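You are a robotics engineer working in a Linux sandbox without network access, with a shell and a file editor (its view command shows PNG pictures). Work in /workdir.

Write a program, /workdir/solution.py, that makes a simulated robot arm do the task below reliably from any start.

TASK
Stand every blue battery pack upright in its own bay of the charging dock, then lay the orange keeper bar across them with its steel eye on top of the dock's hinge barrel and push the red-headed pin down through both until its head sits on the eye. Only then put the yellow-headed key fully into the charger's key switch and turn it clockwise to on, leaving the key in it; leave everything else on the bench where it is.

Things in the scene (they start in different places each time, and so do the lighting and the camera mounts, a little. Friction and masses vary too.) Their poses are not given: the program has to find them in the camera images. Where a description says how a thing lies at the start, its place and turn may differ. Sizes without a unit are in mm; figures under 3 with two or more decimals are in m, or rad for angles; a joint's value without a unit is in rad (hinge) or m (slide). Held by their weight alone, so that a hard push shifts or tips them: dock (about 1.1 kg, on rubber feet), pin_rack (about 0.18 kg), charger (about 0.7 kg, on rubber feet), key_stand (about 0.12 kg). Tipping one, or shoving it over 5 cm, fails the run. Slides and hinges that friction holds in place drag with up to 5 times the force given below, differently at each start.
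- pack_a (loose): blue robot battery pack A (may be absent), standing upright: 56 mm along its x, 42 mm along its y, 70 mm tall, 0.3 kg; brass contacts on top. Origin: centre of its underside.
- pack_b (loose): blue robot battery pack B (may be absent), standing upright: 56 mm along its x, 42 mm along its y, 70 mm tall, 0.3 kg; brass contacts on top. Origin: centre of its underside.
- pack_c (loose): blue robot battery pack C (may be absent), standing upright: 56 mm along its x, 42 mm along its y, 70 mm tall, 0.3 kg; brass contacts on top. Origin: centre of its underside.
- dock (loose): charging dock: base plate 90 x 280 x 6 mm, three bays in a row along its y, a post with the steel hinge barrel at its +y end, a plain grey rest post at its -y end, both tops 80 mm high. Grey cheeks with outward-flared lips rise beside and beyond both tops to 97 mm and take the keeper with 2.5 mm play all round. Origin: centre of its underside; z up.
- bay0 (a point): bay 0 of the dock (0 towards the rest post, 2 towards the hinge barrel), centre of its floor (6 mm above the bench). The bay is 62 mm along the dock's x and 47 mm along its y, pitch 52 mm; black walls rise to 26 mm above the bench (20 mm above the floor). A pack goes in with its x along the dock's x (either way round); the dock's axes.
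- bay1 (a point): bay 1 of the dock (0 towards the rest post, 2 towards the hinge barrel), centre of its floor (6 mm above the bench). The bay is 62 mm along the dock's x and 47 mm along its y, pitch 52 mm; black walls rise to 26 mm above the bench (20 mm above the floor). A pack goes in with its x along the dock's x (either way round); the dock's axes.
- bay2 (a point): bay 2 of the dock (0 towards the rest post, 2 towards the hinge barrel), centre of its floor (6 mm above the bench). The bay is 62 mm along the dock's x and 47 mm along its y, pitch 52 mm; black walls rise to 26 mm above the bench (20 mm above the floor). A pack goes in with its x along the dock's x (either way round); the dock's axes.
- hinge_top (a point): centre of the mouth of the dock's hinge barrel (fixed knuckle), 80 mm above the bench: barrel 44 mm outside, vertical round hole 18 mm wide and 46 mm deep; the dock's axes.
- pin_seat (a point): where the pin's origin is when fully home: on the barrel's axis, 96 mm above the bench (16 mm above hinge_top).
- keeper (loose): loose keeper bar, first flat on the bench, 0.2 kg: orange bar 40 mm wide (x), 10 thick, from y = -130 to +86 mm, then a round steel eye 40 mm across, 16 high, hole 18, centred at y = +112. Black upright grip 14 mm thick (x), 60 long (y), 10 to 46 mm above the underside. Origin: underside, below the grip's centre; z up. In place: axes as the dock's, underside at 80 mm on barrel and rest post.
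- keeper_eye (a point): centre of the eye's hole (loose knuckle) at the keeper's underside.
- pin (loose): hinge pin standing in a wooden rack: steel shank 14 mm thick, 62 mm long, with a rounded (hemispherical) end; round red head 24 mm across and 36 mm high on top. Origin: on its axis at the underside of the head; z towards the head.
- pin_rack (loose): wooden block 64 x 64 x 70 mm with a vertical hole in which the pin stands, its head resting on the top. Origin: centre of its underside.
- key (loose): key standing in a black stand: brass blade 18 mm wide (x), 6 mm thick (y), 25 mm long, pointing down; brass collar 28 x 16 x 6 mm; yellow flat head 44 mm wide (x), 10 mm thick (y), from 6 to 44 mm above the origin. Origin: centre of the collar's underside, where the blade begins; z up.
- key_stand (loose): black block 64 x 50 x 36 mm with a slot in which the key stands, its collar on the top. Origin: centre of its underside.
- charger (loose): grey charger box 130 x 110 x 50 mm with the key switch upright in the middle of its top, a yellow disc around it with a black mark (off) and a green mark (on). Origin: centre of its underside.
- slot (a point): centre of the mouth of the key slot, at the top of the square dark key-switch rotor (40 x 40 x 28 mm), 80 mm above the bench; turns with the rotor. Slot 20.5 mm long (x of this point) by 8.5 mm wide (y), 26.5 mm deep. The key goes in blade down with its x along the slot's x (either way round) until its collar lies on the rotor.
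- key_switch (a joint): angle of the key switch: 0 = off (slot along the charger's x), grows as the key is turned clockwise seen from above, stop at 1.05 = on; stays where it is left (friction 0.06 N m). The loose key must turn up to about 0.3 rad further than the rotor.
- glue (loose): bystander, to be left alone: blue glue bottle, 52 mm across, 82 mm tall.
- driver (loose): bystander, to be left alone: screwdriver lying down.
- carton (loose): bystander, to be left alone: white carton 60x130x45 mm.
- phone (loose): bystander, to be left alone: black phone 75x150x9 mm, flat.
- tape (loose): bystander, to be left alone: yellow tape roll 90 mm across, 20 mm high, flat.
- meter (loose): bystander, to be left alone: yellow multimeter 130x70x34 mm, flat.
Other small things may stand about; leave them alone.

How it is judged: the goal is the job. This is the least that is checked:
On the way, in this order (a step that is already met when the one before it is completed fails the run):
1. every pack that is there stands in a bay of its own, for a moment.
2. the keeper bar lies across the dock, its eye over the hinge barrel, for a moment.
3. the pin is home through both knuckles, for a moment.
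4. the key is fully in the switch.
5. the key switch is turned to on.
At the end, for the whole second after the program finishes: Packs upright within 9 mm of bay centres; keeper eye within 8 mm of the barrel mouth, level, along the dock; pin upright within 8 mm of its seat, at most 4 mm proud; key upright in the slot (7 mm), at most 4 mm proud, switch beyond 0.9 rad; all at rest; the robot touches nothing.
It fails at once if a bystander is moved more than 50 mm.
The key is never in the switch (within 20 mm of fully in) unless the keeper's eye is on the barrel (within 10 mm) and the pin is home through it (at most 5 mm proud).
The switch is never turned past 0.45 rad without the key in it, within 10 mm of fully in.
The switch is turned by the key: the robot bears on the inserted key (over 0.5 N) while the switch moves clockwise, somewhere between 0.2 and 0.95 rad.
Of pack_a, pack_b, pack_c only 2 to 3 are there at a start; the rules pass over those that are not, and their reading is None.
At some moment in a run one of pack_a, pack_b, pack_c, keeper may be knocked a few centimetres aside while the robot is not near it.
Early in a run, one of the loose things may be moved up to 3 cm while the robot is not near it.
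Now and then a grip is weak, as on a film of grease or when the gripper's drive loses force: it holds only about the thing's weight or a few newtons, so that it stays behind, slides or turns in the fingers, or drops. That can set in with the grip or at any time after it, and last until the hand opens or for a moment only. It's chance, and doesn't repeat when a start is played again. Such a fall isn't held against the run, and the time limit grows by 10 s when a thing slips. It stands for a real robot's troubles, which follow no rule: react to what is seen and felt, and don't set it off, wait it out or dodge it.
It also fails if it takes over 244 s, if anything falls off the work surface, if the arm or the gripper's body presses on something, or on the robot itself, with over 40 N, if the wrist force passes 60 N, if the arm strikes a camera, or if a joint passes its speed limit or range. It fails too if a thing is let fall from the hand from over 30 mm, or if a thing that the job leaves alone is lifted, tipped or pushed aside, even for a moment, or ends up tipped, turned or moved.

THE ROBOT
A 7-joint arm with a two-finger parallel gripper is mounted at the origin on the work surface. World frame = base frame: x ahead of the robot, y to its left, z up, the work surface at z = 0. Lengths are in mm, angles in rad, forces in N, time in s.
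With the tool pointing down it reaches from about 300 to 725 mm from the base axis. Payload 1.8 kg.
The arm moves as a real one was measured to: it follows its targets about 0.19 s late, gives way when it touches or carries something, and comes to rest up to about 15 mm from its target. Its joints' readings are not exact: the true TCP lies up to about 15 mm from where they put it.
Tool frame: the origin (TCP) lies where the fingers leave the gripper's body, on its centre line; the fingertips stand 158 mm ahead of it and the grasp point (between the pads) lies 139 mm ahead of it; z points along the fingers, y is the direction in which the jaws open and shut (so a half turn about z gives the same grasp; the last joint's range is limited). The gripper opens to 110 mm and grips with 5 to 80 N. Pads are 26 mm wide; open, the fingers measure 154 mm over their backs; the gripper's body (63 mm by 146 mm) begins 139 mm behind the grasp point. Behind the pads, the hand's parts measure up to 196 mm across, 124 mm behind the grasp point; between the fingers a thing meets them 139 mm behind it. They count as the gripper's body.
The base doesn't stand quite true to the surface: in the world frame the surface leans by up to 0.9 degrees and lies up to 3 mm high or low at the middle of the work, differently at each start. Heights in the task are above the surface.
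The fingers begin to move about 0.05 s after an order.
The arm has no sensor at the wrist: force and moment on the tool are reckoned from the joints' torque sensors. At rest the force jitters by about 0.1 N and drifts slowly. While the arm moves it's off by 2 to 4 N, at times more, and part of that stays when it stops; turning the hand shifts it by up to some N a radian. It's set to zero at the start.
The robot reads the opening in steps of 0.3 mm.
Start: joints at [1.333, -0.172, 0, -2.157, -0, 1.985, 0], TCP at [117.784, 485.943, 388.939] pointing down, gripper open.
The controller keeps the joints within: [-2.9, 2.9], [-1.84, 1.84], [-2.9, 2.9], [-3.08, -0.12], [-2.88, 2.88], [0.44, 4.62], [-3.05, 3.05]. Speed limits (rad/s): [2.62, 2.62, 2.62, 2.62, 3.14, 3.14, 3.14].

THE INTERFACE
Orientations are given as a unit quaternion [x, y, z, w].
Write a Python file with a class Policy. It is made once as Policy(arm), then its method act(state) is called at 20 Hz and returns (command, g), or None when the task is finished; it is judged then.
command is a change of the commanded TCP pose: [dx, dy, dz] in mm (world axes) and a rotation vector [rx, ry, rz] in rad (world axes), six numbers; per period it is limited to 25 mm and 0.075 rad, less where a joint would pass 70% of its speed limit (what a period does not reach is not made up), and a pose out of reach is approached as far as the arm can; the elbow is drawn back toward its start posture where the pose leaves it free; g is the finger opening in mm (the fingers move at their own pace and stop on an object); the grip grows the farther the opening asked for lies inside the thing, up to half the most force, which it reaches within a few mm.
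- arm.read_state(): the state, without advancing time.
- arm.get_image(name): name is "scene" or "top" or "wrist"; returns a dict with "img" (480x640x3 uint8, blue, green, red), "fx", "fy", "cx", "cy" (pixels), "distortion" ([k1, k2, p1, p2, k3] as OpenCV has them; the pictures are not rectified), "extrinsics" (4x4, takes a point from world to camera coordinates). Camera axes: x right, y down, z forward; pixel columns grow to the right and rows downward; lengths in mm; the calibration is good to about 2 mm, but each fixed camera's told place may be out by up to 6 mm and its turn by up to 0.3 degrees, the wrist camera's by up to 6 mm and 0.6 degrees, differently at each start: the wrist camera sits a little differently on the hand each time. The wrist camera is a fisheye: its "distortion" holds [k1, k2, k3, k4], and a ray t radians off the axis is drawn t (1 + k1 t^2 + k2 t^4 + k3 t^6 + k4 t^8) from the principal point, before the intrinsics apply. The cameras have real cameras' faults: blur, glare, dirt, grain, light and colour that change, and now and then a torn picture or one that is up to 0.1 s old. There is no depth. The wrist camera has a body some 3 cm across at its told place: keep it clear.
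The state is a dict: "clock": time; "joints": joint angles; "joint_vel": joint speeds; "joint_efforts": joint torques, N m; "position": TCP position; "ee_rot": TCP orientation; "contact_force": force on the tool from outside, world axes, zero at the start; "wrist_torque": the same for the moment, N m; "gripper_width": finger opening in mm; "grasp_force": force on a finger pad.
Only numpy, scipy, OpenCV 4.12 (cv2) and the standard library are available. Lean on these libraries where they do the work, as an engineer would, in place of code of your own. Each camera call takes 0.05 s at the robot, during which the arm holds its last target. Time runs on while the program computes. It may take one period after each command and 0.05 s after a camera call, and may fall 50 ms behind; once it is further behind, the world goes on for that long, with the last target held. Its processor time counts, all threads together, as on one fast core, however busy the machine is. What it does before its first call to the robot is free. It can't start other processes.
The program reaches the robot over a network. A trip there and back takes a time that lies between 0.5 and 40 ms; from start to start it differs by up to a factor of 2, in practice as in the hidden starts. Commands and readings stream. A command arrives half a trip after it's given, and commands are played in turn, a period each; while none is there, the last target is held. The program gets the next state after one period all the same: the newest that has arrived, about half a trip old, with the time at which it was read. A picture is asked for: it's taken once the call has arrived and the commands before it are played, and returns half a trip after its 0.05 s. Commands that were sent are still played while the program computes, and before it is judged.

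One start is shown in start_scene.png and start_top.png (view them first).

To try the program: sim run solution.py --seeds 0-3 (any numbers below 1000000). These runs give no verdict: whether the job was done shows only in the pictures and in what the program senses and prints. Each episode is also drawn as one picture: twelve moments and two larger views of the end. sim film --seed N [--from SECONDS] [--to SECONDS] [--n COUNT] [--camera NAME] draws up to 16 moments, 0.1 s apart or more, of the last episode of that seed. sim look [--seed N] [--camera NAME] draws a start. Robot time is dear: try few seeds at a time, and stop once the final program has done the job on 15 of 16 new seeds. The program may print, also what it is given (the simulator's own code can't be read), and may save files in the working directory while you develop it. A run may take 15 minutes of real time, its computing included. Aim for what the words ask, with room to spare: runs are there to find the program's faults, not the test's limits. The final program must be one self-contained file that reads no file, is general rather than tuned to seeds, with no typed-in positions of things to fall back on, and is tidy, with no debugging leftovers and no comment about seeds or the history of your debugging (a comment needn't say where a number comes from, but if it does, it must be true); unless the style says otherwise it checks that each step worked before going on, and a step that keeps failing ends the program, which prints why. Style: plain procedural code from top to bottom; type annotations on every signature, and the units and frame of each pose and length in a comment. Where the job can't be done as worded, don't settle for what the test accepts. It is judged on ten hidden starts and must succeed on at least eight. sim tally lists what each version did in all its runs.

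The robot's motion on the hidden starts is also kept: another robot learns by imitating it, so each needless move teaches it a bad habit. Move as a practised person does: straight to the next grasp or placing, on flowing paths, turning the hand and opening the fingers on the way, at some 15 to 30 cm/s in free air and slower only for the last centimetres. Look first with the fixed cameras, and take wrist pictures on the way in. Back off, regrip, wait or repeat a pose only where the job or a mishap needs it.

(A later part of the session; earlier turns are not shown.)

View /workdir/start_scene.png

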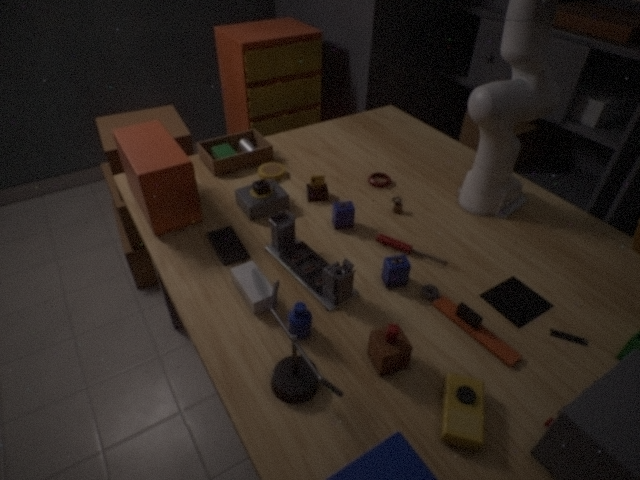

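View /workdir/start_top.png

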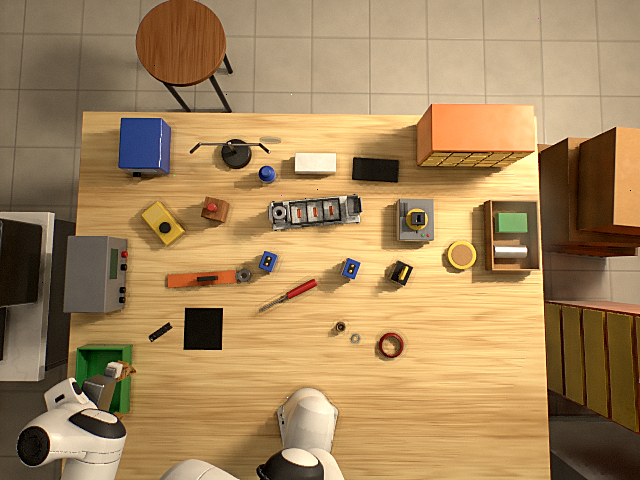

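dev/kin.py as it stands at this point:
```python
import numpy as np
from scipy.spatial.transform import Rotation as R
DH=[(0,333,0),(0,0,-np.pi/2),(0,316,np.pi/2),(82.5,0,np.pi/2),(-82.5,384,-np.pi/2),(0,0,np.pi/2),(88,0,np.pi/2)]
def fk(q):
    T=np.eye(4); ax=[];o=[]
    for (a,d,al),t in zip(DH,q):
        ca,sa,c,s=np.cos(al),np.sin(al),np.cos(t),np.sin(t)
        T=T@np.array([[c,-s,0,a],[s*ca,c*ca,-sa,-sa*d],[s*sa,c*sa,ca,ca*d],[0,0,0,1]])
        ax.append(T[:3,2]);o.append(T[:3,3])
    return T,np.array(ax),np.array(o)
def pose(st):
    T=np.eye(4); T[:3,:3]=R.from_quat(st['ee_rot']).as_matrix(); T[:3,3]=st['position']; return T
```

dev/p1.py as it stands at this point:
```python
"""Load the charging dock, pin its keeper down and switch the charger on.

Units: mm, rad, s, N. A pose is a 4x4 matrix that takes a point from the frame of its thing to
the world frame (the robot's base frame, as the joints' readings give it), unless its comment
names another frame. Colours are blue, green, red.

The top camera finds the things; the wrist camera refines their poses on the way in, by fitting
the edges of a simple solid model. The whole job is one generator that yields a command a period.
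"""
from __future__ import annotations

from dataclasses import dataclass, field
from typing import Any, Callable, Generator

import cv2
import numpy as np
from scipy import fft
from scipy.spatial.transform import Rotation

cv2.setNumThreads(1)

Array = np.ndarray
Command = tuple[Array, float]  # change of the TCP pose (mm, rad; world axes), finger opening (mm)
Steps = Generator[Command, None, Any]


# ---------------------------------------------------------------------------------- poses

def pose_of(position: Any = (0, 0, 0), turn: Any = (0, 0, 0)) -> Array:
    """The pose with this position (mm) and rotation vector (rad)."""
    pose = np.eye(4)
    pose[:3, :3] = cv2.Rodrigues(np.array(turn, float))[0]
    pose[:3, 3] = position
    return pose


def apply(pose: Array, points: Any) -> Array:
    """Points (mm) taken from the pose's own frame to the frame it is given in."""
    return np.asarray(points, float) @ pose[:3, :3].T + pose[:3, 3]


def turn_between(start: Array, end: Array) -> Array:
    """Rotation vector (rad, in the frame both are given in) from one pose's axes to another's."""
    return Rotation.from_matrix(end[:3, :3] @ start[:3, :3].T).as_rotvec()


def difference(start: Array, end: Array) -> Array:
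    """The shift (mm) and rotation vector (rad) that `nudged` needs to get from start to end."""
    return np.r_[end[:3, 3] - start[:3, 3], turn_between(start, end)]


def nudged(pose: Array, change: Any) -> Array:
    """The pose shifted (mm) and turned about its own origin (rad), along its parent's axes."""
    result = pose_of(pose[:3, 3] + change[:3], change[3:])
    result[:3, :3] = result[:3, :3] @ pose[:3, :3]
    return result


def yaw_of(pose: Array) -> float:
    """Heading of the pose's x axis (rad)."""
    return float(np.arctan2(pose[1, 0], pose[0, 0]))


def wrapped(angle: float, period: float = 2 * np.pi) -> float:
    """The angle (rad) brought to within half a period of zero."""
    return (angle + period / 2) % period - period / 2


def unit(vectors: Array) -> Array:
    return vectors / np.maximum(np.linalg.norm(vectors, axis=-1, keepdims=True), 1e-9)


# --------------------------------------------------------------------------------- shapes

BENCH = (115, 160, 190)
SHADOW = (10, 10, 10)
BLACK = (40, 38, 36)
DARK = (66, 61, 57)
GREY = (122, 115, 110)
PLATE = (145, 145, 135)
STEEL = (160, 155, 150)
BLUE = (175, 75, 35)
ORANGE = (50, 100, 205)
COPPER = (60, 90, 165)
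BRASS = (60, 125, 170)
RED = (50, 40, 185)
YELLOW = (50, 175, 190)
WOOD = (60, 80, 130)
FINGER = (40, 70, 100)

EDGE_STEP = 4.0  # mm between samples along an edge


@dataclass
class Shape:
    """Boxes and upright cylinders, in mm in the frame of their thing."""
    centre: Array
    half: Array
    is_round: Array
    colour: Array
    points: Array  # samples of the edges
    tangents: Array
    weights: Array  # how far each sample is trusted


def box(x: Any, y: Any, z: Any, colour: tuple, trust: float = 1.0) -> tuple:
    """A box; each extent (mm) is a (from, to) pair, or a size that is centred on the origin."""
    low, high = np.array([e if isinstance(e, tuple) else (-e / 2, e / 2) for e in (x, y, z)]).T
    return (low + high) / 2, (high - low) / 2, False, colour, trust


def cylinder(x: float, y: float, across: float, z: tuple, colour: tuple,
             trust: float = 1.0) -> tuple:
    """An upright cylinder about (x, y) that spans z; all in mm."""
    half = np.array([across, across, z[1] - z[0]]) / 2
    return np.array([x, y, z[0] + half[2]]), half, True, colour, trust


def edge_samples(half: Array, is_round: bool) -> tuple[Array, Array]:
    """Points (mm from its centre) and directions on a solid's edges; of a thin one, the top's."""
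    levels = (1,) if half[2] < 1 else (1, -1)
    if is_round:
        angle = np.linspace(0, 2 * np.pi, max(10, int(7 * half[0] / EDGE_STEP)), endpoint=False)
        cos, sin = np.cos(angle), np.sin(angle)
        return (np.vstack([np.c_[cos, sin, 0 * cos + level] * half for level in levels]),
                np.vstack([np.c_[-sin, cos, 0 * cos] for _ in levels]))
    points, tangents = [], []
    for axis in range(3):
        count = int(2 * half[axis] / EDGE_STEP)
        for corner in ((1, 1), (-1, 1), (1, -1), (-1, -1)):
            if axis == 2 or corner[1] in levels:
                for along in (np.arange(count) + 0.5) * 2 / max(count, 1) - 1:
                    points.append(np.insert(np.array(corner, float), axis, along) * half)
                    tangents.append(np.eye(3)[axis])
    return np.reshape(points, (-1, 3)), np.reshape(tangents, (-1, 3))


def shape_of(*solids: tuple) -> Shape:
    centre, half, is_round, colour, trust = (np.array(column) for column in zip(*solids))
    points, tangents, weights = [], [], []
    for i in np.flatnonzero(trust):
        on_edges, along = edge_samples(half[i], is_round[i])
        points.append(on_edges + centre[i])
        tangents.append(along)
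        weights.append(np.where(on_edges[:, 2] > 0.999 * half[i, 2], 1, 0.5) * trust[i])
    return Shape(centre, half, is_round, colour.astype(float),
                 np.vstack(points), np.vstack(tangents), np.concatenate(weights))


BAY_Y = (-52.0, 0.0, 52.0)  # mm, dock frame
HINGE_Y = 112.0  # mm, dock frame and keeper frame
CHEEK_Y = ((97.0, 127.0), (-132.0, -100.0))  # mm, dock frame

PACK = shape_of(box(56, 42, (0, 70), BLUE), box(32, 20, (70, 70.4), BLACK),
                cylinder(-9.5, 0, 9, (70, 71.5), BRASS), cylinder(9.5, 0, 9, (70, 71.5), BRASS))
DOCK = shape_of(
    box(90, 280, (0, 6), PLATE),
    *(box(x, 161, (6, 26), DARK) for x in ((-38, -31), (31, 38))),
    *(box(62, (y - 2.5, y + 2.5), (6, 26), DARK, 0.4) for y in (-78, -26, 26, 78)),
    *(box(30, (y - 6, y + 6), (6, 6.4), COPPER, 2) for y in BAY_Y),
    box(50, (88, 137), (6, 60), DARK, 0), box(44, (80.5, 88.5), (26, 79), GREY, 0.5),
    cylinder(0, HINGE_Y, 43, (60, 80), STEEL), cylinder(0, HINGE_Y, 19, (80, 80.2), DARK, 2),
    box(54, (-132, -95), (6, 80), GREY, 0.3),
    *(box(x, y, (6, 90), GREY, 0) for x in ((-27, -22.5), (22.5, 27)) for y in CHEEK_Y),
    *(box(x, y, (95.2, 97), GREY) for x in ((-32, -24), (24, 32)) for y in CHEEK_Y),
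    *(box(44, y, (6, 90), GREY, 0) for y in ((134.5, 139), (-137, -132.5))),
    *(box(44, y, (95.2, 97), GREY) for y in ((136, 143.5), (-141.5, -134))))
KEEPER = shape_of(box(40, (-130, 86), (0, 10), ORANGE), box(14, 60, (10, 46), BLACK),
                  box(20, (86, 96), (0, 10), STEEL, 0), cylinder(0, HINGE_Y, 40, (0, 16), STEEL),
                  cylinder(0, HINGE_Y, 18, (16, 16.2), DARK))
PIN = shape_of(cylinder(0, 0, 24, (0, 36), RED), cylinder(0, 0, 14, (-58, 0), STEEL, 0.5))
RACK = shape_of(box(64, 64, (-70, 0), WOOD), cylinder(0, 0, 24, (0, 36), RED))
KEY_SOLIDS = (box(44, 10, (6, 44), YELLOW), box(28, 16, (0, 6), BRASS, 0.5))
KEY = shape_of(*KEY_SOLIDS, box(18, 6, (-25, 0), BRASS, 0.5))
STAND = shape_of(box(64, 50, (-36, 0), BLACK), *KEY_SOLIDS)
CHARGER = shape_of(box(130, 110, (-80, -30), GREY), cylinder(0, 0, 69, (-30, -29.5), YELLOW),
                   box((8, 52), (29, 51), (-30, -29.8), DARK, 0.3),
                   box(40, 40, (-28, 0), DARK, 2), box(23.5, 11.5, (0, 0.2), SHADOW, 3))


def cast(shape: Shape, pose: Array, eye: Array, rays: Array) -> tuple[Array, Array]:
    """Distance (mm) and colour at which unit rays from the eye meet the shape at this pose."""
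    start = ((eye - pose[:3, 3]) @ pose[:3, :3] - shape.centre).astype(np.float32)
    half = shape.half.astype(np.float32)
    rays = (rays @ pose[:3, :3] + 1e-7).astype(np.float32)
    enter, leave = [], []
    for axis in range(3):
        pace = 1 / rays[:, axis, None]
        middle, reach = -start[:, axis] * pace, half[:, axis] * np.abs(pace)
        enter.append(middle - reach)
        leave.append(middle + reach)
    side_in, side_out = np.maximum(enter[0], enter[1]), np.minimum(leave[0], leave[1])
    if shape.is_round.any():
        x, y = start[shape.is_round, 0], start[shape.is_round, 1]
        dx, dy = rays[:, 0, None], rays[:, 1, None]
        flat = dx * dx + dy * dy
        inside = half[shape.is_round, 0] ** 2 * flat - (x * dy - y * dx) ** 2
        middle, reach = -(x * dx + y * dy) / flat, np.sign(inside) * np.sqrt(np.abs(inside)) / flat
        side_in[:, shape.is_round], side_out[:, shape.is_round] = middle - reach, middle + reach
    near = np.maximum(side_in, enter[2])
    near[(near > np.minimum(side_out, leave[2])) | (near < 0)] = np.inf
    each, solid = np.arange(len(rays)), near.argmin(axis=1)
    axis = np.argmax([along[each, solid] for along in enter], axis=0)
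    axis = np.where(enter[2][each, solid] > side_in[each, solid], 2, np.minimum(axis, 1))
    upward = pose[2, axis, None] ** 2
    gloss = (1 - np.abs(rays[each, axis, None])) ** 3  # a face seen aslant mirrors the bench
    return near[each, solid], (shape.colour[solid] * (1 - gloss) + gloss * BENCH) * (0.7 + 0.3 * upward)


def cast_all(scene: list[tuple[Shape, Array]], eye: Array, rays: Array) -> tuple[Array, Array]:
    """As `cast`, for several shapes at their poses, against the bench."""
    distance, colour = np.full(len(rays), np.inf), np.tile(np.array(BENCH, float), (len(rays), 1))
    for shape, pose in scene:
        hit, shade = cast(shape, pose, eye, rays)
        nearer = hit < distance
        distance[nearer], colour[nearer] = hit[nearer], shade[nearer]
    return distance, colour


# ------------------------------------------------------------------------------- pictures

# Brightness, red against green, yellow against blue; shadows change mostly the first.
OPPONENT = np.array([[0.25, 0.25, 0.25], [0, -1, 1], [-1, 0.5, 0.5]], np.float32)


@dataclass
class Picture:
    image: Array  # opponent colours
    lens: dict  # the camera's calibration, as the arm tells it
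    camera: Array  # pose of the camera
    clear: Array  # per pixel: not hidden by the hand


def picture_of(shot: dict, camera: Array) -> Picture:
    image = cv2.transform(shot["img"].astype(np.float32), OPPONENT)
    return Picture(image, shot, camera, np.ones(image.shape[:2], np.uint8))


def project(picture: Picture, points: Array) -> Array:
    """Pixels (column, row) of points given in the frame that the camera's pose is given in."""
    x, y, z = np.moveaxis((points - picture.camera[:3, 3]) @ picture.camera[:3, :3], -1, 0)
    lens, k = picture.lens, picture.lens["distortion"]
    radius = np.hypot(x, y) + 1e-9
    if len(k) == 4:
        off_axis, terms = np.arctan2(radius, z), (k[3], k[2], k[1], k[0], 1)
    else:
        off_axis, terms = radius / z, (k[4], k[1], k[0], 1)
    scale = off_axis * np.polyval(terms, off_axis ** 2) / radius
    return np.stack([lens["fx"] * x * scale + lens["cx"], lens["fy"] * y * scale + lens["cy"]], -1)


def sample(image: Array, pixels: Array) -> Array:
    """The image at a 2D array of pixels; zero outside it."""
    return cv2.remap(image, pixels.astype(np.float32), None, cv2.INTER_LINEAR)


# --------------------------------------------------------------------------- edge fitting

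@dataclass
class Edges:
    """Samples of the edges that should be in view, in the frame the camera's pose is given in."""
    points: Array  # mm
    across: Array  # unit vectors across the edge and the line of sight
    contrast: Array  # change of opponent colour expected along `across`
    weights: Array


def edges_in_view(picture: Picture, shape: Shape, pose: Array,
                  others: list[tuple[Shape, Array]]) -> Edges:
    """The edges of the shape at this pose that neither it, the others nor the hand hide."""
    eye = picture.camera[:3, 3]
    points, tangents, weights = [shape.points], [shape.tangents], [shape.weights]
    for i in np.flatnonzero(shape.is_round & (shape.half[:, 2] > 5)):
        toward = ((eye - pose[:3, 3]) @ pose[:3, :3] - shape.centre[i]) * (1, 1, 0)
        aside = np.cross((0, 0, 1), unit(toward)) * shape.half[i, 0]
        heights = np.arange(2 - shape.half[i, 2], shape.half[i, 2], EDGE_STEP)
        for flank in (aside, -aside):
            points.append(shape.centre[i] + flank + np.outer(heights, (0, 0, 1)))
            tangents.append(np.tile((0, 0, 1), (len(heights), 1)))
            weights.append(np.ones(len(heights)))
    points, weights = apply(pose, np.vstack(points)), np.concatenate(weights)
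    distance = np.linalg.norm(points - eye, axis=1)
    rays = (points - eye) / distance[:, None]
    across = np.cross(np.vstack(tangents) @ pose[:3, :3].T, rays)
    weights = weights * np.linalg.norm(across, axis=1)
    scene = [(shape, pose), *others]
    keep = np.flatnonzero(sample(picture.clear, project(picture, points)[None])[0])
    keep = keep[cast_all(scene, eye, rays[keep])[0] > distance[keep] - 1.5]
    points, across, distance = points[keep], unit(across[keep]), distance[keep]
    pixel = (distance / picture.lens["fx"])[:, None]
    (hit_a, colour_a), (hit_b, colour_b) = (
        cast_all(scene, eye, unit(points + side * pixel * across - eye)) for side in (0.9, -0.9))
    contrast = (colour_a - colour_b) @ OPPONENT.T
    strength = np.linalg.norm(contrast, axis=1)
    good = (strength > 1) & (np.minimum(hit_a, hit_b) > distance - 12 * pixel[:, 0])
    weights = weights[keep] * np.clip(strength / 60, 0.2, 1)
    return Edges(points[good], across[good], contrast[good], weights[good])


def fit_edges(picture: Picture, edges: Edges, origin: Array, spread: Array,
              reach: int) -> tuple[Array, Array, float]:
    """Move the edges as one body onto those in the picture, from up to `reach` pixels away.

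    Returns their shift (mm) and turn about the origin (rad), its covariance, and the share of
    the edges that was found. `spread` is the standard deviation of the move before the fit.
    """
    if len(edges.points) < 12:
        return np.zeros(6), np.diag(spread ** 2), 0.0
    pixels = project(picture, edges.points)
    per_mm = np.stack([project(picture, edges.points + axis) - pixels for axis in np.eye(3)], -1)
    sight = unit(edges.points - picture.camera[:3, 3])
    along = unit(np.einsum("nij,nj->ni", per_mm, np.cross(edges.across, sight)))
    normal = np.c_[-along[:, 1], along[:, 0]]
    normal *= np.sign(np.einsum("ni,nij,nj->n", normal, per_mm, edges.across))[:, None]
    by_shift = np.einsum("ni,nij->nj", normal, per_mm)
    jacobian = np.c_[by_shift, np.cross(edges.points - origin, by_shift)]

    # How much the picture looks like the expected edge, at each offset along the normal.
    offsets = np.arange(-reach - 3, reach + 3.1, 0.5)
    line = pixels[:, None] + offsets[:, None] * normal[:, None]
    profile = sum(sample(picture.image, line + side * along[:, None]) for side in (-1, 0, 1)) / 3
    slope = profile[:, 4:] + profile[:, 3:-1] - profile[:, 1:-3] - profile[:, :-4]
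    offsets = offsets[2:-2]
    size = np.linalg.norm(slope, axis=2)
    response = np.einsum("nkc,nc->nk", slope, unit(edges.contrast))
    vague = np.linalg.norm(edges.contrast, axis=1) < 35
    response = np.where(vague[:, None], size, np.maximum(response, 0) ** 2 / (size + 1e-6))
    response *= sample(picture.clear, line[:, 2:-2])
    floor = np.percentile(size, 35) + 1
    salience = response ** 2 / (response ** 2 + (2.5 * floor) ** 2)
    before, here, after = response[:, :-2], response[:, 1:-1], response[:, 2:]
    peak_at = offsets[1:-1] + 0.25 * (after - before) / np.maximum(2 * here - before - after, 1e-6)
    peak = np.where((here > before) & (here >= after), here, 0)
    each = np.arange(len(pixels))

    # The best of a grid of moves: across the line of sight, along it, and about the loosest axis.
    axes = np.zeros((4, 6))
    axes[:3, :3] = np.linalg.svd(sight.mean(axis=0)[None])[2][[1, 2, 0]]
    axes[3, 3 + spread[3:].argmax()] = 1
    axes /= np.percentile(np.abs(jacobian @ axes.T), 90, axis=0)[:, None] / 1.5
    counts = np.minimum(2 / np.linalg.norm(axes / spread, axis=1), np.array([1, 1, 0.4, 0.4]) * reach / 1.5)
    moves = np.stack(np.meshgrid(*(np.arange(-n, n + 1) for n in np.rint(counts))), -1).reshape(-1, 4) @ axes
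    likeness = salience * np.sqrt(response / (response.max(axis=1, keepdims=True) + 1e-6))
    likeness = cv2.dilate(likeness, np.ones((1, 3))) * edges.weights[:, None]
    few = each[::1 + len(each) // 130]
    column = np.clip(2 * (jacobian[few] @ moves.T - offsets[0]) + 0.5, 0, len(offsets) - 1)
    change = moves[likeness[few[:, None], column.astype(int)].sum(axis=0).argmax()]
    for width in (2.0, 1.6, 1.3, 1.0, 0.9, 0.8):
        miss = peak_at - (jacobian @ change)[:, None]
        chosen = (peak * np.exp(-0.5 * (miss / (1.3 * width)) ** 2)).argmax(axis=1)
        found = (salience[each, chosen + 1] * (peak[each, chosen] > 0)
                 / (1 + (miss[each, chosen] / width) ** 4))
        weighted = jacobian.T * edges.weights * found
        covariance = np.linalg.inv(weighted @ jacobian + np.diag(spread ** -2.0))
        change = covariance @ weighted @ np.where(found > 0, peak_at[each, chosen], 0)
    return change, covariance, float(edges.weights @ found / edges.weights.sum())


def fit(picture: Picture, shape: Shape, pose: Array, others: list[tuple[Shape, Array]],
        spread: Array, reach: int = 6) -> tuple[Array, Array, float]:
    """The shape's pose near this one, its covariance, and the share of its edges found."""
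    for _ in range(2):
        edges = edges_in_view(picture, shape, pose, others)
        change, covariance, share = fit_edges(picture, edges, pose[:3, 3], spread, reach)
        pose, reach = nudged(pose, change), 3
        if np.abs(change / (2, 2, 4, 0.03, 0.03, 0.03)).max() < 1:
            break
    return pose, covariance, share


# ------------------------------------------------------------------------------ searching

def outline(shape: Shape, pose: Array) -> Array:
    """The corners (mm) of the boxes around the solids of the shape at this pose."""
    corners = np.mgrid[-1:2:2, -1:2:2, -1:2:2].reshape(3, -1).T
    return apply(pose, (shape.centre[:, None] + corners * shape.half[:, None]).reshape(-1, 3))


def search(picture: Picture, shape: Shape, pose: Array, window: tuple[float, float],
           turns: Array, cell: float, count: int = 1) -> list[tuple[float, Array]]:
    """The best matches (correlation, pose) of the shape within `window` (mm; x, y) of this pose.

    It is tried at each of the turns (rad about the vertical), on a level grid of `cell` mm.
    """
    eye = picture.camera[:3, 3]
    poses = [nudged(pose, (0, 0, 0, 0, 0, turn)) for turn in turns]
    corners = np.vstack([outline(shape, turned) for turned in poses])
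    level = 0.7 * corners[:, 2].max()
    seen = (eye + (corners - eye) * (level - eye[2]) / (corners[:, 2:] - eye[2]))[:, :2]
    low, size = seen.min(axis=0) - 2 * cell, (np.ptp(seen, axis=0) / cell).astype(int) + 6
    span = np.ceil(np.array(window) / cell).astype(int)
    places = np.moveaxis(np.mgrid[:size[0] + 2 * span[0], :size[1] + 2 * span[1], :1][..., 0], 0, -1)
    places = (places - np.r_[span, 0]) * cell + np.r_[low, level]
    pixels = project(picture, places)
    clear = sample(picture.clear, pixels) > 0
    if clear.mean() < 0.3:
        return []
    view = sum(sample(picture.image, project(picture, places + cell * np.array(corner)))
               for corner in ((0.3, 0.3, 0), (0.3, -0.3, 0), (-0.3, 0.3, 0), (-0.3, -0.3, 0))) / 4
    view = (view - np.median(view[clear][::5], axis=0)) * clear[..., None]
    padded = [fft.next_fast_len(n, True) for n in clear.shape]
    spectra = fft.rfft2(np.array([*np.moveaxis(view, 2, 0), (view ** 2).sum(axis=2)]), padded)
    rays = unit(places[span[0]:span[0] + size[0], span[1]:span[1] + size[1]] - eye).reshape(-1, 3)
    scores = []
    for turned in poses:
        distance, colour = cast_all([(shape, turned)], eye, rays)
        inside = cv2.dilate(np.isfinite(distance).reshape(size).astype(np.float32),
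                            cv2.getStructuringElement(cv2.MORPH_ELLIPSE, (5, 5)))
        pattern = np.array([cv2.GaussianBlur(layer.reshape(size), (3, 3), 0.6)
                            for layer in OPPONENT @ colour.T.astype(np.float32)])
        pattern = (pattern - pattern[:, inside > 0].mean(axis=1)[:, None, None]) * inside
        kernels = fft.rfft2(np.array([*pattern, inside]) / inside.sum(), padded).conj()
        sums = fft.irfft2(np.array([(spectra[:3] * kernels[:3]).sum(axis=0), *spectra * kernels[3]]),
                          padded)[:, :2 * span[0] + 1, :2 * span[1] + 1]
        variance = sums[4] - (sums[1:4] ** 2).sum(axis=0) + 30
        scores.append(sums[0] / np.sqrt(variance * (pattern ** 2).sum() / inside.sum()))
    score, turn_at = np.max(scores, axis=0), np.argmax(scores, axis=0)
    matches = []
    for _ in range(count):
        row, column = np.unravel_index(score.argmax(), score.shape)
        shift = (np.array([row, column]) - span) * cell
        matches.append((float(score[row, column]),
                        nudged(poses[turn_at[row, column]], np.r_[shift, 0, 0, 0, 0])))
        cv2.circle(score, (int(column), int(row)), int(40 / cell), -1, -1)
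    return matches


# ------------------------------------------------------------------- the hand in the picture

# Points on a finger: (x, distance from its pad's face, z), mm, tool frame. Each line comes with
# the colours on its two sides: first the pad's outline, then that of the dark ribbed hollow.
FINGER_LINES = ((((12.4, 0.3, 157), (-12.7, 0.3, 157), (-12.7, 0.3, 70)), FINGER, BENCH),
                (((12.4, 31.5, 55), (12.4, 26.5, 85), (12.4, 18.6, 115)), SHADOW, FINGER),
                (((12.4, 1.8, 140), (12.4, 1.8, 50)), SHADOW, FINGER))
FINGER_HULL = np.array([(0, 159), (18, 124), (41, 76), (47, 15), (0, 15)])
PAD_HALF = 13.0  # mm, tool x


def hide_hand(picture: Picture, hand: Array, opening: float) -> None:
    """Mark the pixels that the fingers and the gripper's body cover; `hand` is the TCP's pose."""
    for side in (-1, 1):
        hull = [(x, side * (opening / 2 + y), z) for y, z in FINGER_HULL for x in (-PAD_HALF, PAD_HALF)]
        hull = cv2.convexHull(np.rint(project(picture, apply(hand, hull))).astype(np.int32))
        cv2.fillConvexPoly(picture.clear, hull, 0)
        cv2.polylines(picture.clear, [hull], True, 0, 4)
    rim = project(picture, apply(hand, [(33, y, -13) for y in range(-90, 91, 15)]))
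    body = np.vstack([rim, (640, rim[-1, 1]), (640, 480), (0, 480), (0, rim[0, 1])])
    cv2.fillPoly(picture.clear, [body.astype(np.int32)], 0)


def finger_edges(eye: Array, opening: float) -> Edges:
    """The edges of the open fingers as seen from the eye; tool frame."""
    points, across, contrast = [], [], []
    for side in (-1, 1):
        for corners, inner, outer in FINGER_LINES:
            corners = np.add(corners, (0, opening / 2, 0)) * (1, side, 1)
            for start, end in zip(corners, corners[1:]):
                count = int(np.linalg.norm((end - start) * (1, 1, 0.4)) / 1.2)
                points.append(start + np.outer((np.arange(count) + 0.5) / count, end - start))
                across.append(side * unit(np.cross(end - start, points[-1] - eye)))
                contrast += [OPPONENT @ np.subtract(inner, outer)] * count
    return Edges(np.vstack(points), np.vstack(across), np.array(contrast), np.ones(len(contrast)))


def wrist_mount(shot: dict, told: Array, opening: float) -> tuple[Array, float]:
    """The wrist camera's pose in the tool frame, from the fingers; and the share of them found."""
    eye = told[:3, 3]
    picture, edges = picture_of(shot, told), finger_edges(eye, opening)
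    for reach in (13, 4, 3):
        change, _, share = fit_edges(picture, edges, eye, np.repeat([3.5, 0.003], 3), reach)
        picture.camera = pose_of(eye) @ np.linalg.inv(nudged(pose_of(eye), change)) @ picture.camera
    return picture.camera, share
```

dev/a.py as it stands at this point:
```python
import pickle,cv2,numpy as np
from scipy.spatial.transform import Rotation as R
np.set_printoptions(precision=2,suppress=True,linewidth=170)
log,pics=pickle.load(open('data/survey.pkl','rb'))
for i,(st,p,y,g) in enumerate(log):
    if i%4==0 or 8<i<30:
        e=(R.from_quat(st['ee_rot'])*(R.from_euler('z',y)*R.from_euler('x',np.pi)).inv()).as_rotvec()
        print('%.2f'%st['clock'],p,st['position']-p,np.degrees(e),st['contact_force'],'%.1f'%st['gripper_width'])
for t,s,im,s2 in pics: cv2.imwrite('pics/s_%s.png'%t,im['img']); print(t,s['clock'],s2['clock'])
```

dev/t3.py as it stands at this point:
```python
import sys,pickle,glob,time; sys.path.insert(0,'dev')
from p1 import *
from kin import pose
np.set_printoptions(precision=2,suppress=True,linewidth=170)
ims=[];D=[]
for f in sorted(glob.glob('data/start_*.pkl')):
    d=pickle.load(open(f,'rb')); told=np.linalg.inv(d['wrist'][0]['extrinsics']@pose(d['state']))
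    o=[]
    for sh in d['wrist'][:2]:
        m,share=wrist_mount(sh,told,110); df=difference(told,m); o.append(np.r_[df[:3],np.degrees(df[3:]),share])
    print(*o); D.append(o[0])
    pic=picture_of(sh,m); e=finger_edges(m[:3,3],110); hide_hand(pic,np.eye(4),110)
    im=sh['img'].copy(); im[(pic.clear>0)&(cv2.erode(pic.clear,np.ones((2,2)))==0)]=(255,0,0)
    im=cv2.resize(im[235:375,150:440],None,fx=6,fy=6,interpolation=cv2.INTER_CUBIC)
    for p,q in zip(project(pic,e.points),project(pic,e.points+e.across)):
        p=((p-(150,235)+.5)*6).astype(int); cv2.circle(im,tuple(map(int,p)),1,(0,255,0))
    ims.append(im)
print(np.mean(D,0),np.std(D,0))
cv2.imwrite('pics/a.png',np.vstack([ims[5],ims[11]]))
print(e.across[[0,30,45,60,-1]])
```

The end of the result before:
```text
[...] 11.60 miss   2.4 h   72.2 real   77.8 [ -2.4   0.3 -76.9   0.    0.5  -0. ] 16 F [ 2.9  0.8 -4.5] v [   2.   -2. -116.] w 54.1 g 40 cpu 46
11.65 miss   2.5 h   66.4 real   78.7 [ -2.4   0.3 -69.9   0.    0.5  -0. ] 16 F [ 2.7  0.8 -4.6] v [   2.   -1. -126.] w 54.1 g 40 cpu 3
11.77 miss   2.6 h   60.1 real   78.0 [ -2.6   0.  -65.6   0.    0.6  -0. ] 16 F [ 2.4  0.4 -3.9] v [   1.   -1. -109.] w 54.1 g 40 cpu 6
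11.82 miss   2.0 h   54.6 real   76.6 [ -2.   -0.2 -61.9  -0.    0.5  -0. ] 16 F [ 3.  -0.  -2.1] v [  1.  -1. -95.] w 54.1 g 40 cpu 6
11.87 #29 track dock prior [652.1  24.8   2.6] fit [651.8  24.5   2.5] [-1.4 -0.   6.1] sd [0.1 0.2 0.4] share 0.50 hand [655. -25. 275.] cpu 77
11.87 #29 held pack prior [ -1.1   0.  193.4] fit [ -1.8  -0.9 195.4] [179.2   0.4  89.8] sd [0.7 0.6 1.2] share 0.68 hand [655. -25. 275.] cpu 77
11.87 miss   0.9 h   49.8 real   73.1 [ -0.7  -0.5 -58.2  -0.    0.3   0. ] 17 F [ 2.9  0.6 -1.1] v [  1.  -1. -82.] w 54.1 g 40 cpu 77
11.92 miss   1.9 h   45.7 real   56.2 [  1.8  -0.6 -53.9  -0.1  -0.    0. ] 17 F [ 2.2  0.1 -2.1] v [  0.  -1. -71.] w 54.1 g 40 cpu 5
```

```bash
cd /workdir; export OMP_NUM_THREADS=1 OPENBLAS_NUM_THREADS=1; cat > dev/plant.py <<'E'
import numpy as np
from scipy.spatial.transform import Rotation as R
from kin import DH
LK=[(4.97,(.0039,.0021,-.0476),(.03,.03,.009)),(.647,(-.003,-.0287,.0035),(.008,.028,.026)),(3.229,(.0275,.0393,-.0665),(.037,.036,.011)),(3.588,(-.0532,.1044,.0275),(.026,.02,.028)),(1.226,(-.012,.041,-.0384),(.036,.029,.009)),(1.667,(.06,-.014,-.0105),(.002,.004,.005)),(1.9,(.005,0,.125),(.022,.02,.007))]
def dyn(q):
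    T=np.eye(4); ax=[];o=[]; M=np.zeros((7,7))
    for i,((a,d,al),t) in enumerate(zip(DH,q)):
        ca,sa,c,s=np.cos(al),np.sin(al),np.cos(t),np.sin(t); a/=1000; d/=1000
        T=T@np.array([[c,-s,0,a],[s*ca,c*ca,-sa,-sa*d],[s*sa,c*sa,ca,ca*d],[0,0,0,1]])
        ax.append(T[:3,2]);o.append(T[:3,3]); m,cm,I=LK[i]
        Jv=np.cross(ax,T[:3,:3]@cm+T[:3,3]-np.array(o)); Jw=np.array(ax)@T[:3,:3]
        M[:i+1,:i+1]+=m*Jv@Jv.T+(Jw*I)@Jw.T
    T[:3,3]+=T[:3,2]*.1905
    return T,np.vstack([np.cross(ax,T[:3,3]-np.array(o)).T,np.array(ax).T]),M
def kin(q):
    T=np.eye(4); ax=[];o=[]
    for (a,d,al),t in zip(DH,q):
        ca,sa,c,s=np.cos(al),np.sin(al),np.cos(t),np.sin(t); a/=1000; d/=1000
        T=T@np.array([[c,-s,0,a],[s*ca,c*ca,-sa,-sa*d],[s*sa,c*sa,ca,ca*d],[0,0,0,1]]); ax.append(T[:3,2]);o.append(T[:3,3])
    T[:3,3]+=T[:3,2]*.1905
    return T,np.vstack([np.cross(ax,T[:3,3]-np.array(o)).T,np.array(ax).T])
import cv2
def ikstep(qc,C,lam):
    for it in range(2):
        T,J=kin(qc); Ji=np.linalg.pinv(J); qc=qc+Ji@np.r_[C[:3,3]/1000-T[:3,3],R.from_matrix(C[:3,:3]@T[:3,:3].T).as_rotvec()]
        if it==0: qc=qc+lam*(np.eye(7)-Ji@J)@(-qc*[0,0,1,0,0,0,0])
    return qc
E
cat > dev/ident3.py <<'E'
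import sys,pickle; sys.path.insert(0,'dev')
from plant import *
from scipy.optimize import least_squares
from scipy.interpolate import interp1d
np.set_printoptions(precision=3,suppress=True,linewidth=170)
def data(f,lam,tmax=1e9):
    if 'survey' in f:
        log,_=pickle.load(open(f,'rb')); S=[l[0] for l in log if l[0]['clock']<19]; C=[]
        for st,p,y,g in log[:len(S)]:
            T=np.eye(4); T[:3,:3]=(R.from_euler('z',y)*R.from_euler('x',np.pi)).as_matrix(); T[:3,3]=p; C.append(T)
        w=np.zeros(len(S))
    else:
        L=pickle.load(open(f,'rb'))['steps']; L=[l for l in L if l['state']['clock']<tmax]; S=[l['state'] for l in L]; C=[l['commanded'] for l in L]
        w=np.array([0 if l['held'] is None else 1 for l in L])
    t=np.array([s['clock'] for s in S]); q=np.array([s['joints'] for s in S]); qd=np.array([s['joint_vel'] for s in S])
    qc=[q[0]]
    for c in C: qc.append(ikstep(qc[-1],c,lam))
    tc=np.r_[t[1:],t[-1]+.05]-.05
    tk=np.c_[tc+1e-4,tc+.05-1e-4].ravel(); tk=np.maximum.accumulate(tk)+np.arange(len(tk))*1e-7; qk=np.stack([qc[:-1],qc[1:]],1).reshape(-1,7)
    D=[dyn(x) for x in q]
    return dict(t=t,q=q,qd=qd,f=interp1d(tk,qk,axis=0,bounds_error=False,fill_value=(qk[0],qk[-1])),J=np.array([d[1] for d in D]),M=np.array([d[2] for d in D]),w=w)
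def parts(x,d):
    Kq=np.exp(x[:7]);Kx=np.repeat(x[7:9],3);Dq=np.exp(x[9:16]);Dx=np.repeat(x[16:18],3); J=d['J']
    K=np.diag(Kq)+np.einsum('nki,k,nkj->nij',J,Kx,J); D=np.diag(Dq)+np.einsum('nki,k,nkj->nij',J,Dx,J)
    return K,D,x[18:25],d['M']+np.eye(7)*x[25],x[26:33],x[33],x[34],x[35]
def res(x,DS):
    o=[]
    for d in DS:
        K,D,F,M,b,dl,pay,fl=parts(x,d); t,q,qd=d['t'],d['q'],d['qd']
        mid=lambda a:(a[1:]+a[:-1])/2; dt=np.diff(t)[:,None]
        e=np.mean([d['f'](t[:-1]+dt[:,0]*u-dl-s) for u in (.17,.5,.83) for s in (-fl,0,fl)],0)-mid(q); v=np.diff(q,axis=0)/dt
        mv=lambda A,v:np.einsum('nij,nj->ni',mid(A),v)
        tau=mv(K,e)-mv(D,v)-mv(M,np.diff(qd,axis=0)/dt)-b-mid(d['J'][:,2]*d['w'][:,None])*pay
        mov=(np.minimum(np.abs(qd[1:]),np.abs(qd[:-1]))>0.005)&(qd[1:]*qd[:-1]>0)
        r=np.where(mov,tau-F*np.sign(v),np.sign(tau)*np.maximum(np.abs(tau)-F,0))
        d['tau']=tau; d['v']=v
        o.append((r/np.einsum('nii->ni',mid(K))).ravel()*100)
    return np.r_[np.concatenate(o),(x-x0)[:7]*.3,(x-x0)[9:16]*.3,(x[34]-2.9)*5,(x[25]-.15)*10]
x0=np.r_[np.log([40,30,50,25,35,25,10]),400,10,np.log([4,6,5,5,3,2,1]),30,1,np.ones(7)*.7,.15,np.zeros(7),0.03,2.9,.01]
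if __name__=='__main__':
  for lam in (0.034,0.038,0.042):
    DS=[data('data/survey.pkl',lam),data('data/run_25879.pkl',lam)]
    s=least_squares(res,x0,args=(DS,),loss='soft_l1',f_scale=0.2,max_nfev=40,x_scale=np.r_[np.ones(7),300,10,np.ones(7),30,1,np.ones(7),.1,np.ones(7),.02,1,.02]); x=s.x
    print(lam,s.cost,np.sqrt((s.fun[:-16].reshape(-1,7)**2).mean(0)),'\nKq',np.exp(x[:7]),x[7:9],'\nD',np.exp(x[9:16]),x[16:18],'\nF',x[18:25],'arm',x[25],'\nb',x[26:33],x[33:])
    if lam==0.038:
        np.save('data/plant.npy',x); res(x,DS); im=np.full((800,1600,3),255,np.uint8)
        for d,c in zip(DS,((255,0,0),(0,0,255))):
            for j in range(7):
                for v,ta in zip(d['v'][:,j],d['tau'][:,j]): cv2.circle(im,(int(j%4*400+200+np.clip(np.arcsinh(v*50)*50,-190,190)),int(j//4*400+200-np.clip(ta/x[18+j]*80,-190,190))),1,c)
        cv2.imwrite('pics/a.png',im)
E
python3 dev/ident3.py
```

View /workdir/pics/a.png

```text
0.034 40.816166587886414 [0.176 0.115 0.172 0.111 0.217 0.135 0.074] 
Kq [11.639 28.157 19.675 11.251 44.102 36.385 10.435] [395.722  17.572] 
D [0.703 6.22  0.765 2.559 2.965 3.888 1.253] [38.533  2.209] 
F [0.447 0.952 0.228 0.7   1.253 0.942 0.435] arm 0.020350579036239276 
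b [ 0.431 -0.991 -0.187  0.54   0.204  0.133 -0.087] [0.09  3.642 0.01 ]
0.038 28.430349885596776 [0.132 0.107 0.178 0.097 0.104 0.128 0.043] 
Kq [36.851 33.986 20.924 14.265 51.23  35.943 13.26 ] [362.404  18.575] 
D [4.337 7.407 2.436 3.587 4.521 3.804 1.681] [32.69   2.369] 
F [0.792 1.015 0.308 0.713 1.299 0.945 0.502] arm 0.04300348889367154 
b [ 0.406 -1.016  0.026  0.487  0.041  0.14  -0.065] [0.087 3.432 0.011]
0.042 31.650330544738893 [0.144 0.112 0.188 0.101 0.116 0.13  0.065] 
Kq [20.26  33.874  7.8   14.292 39.295 37.382 13.299] [371.975  19.055] 
D [3.008 7.288 1.091 3.662 3.176 3.941 1.739] [33.336  2.382] 
F [0.485 1.04  0.283 0.738 1.02  0.981 0.506] arm 0.04090370801127512 
b [ 0.068 -1.04   0.046  0.509 -0.105  0.146 -0.039] [0.087 3.49  0.012]
```

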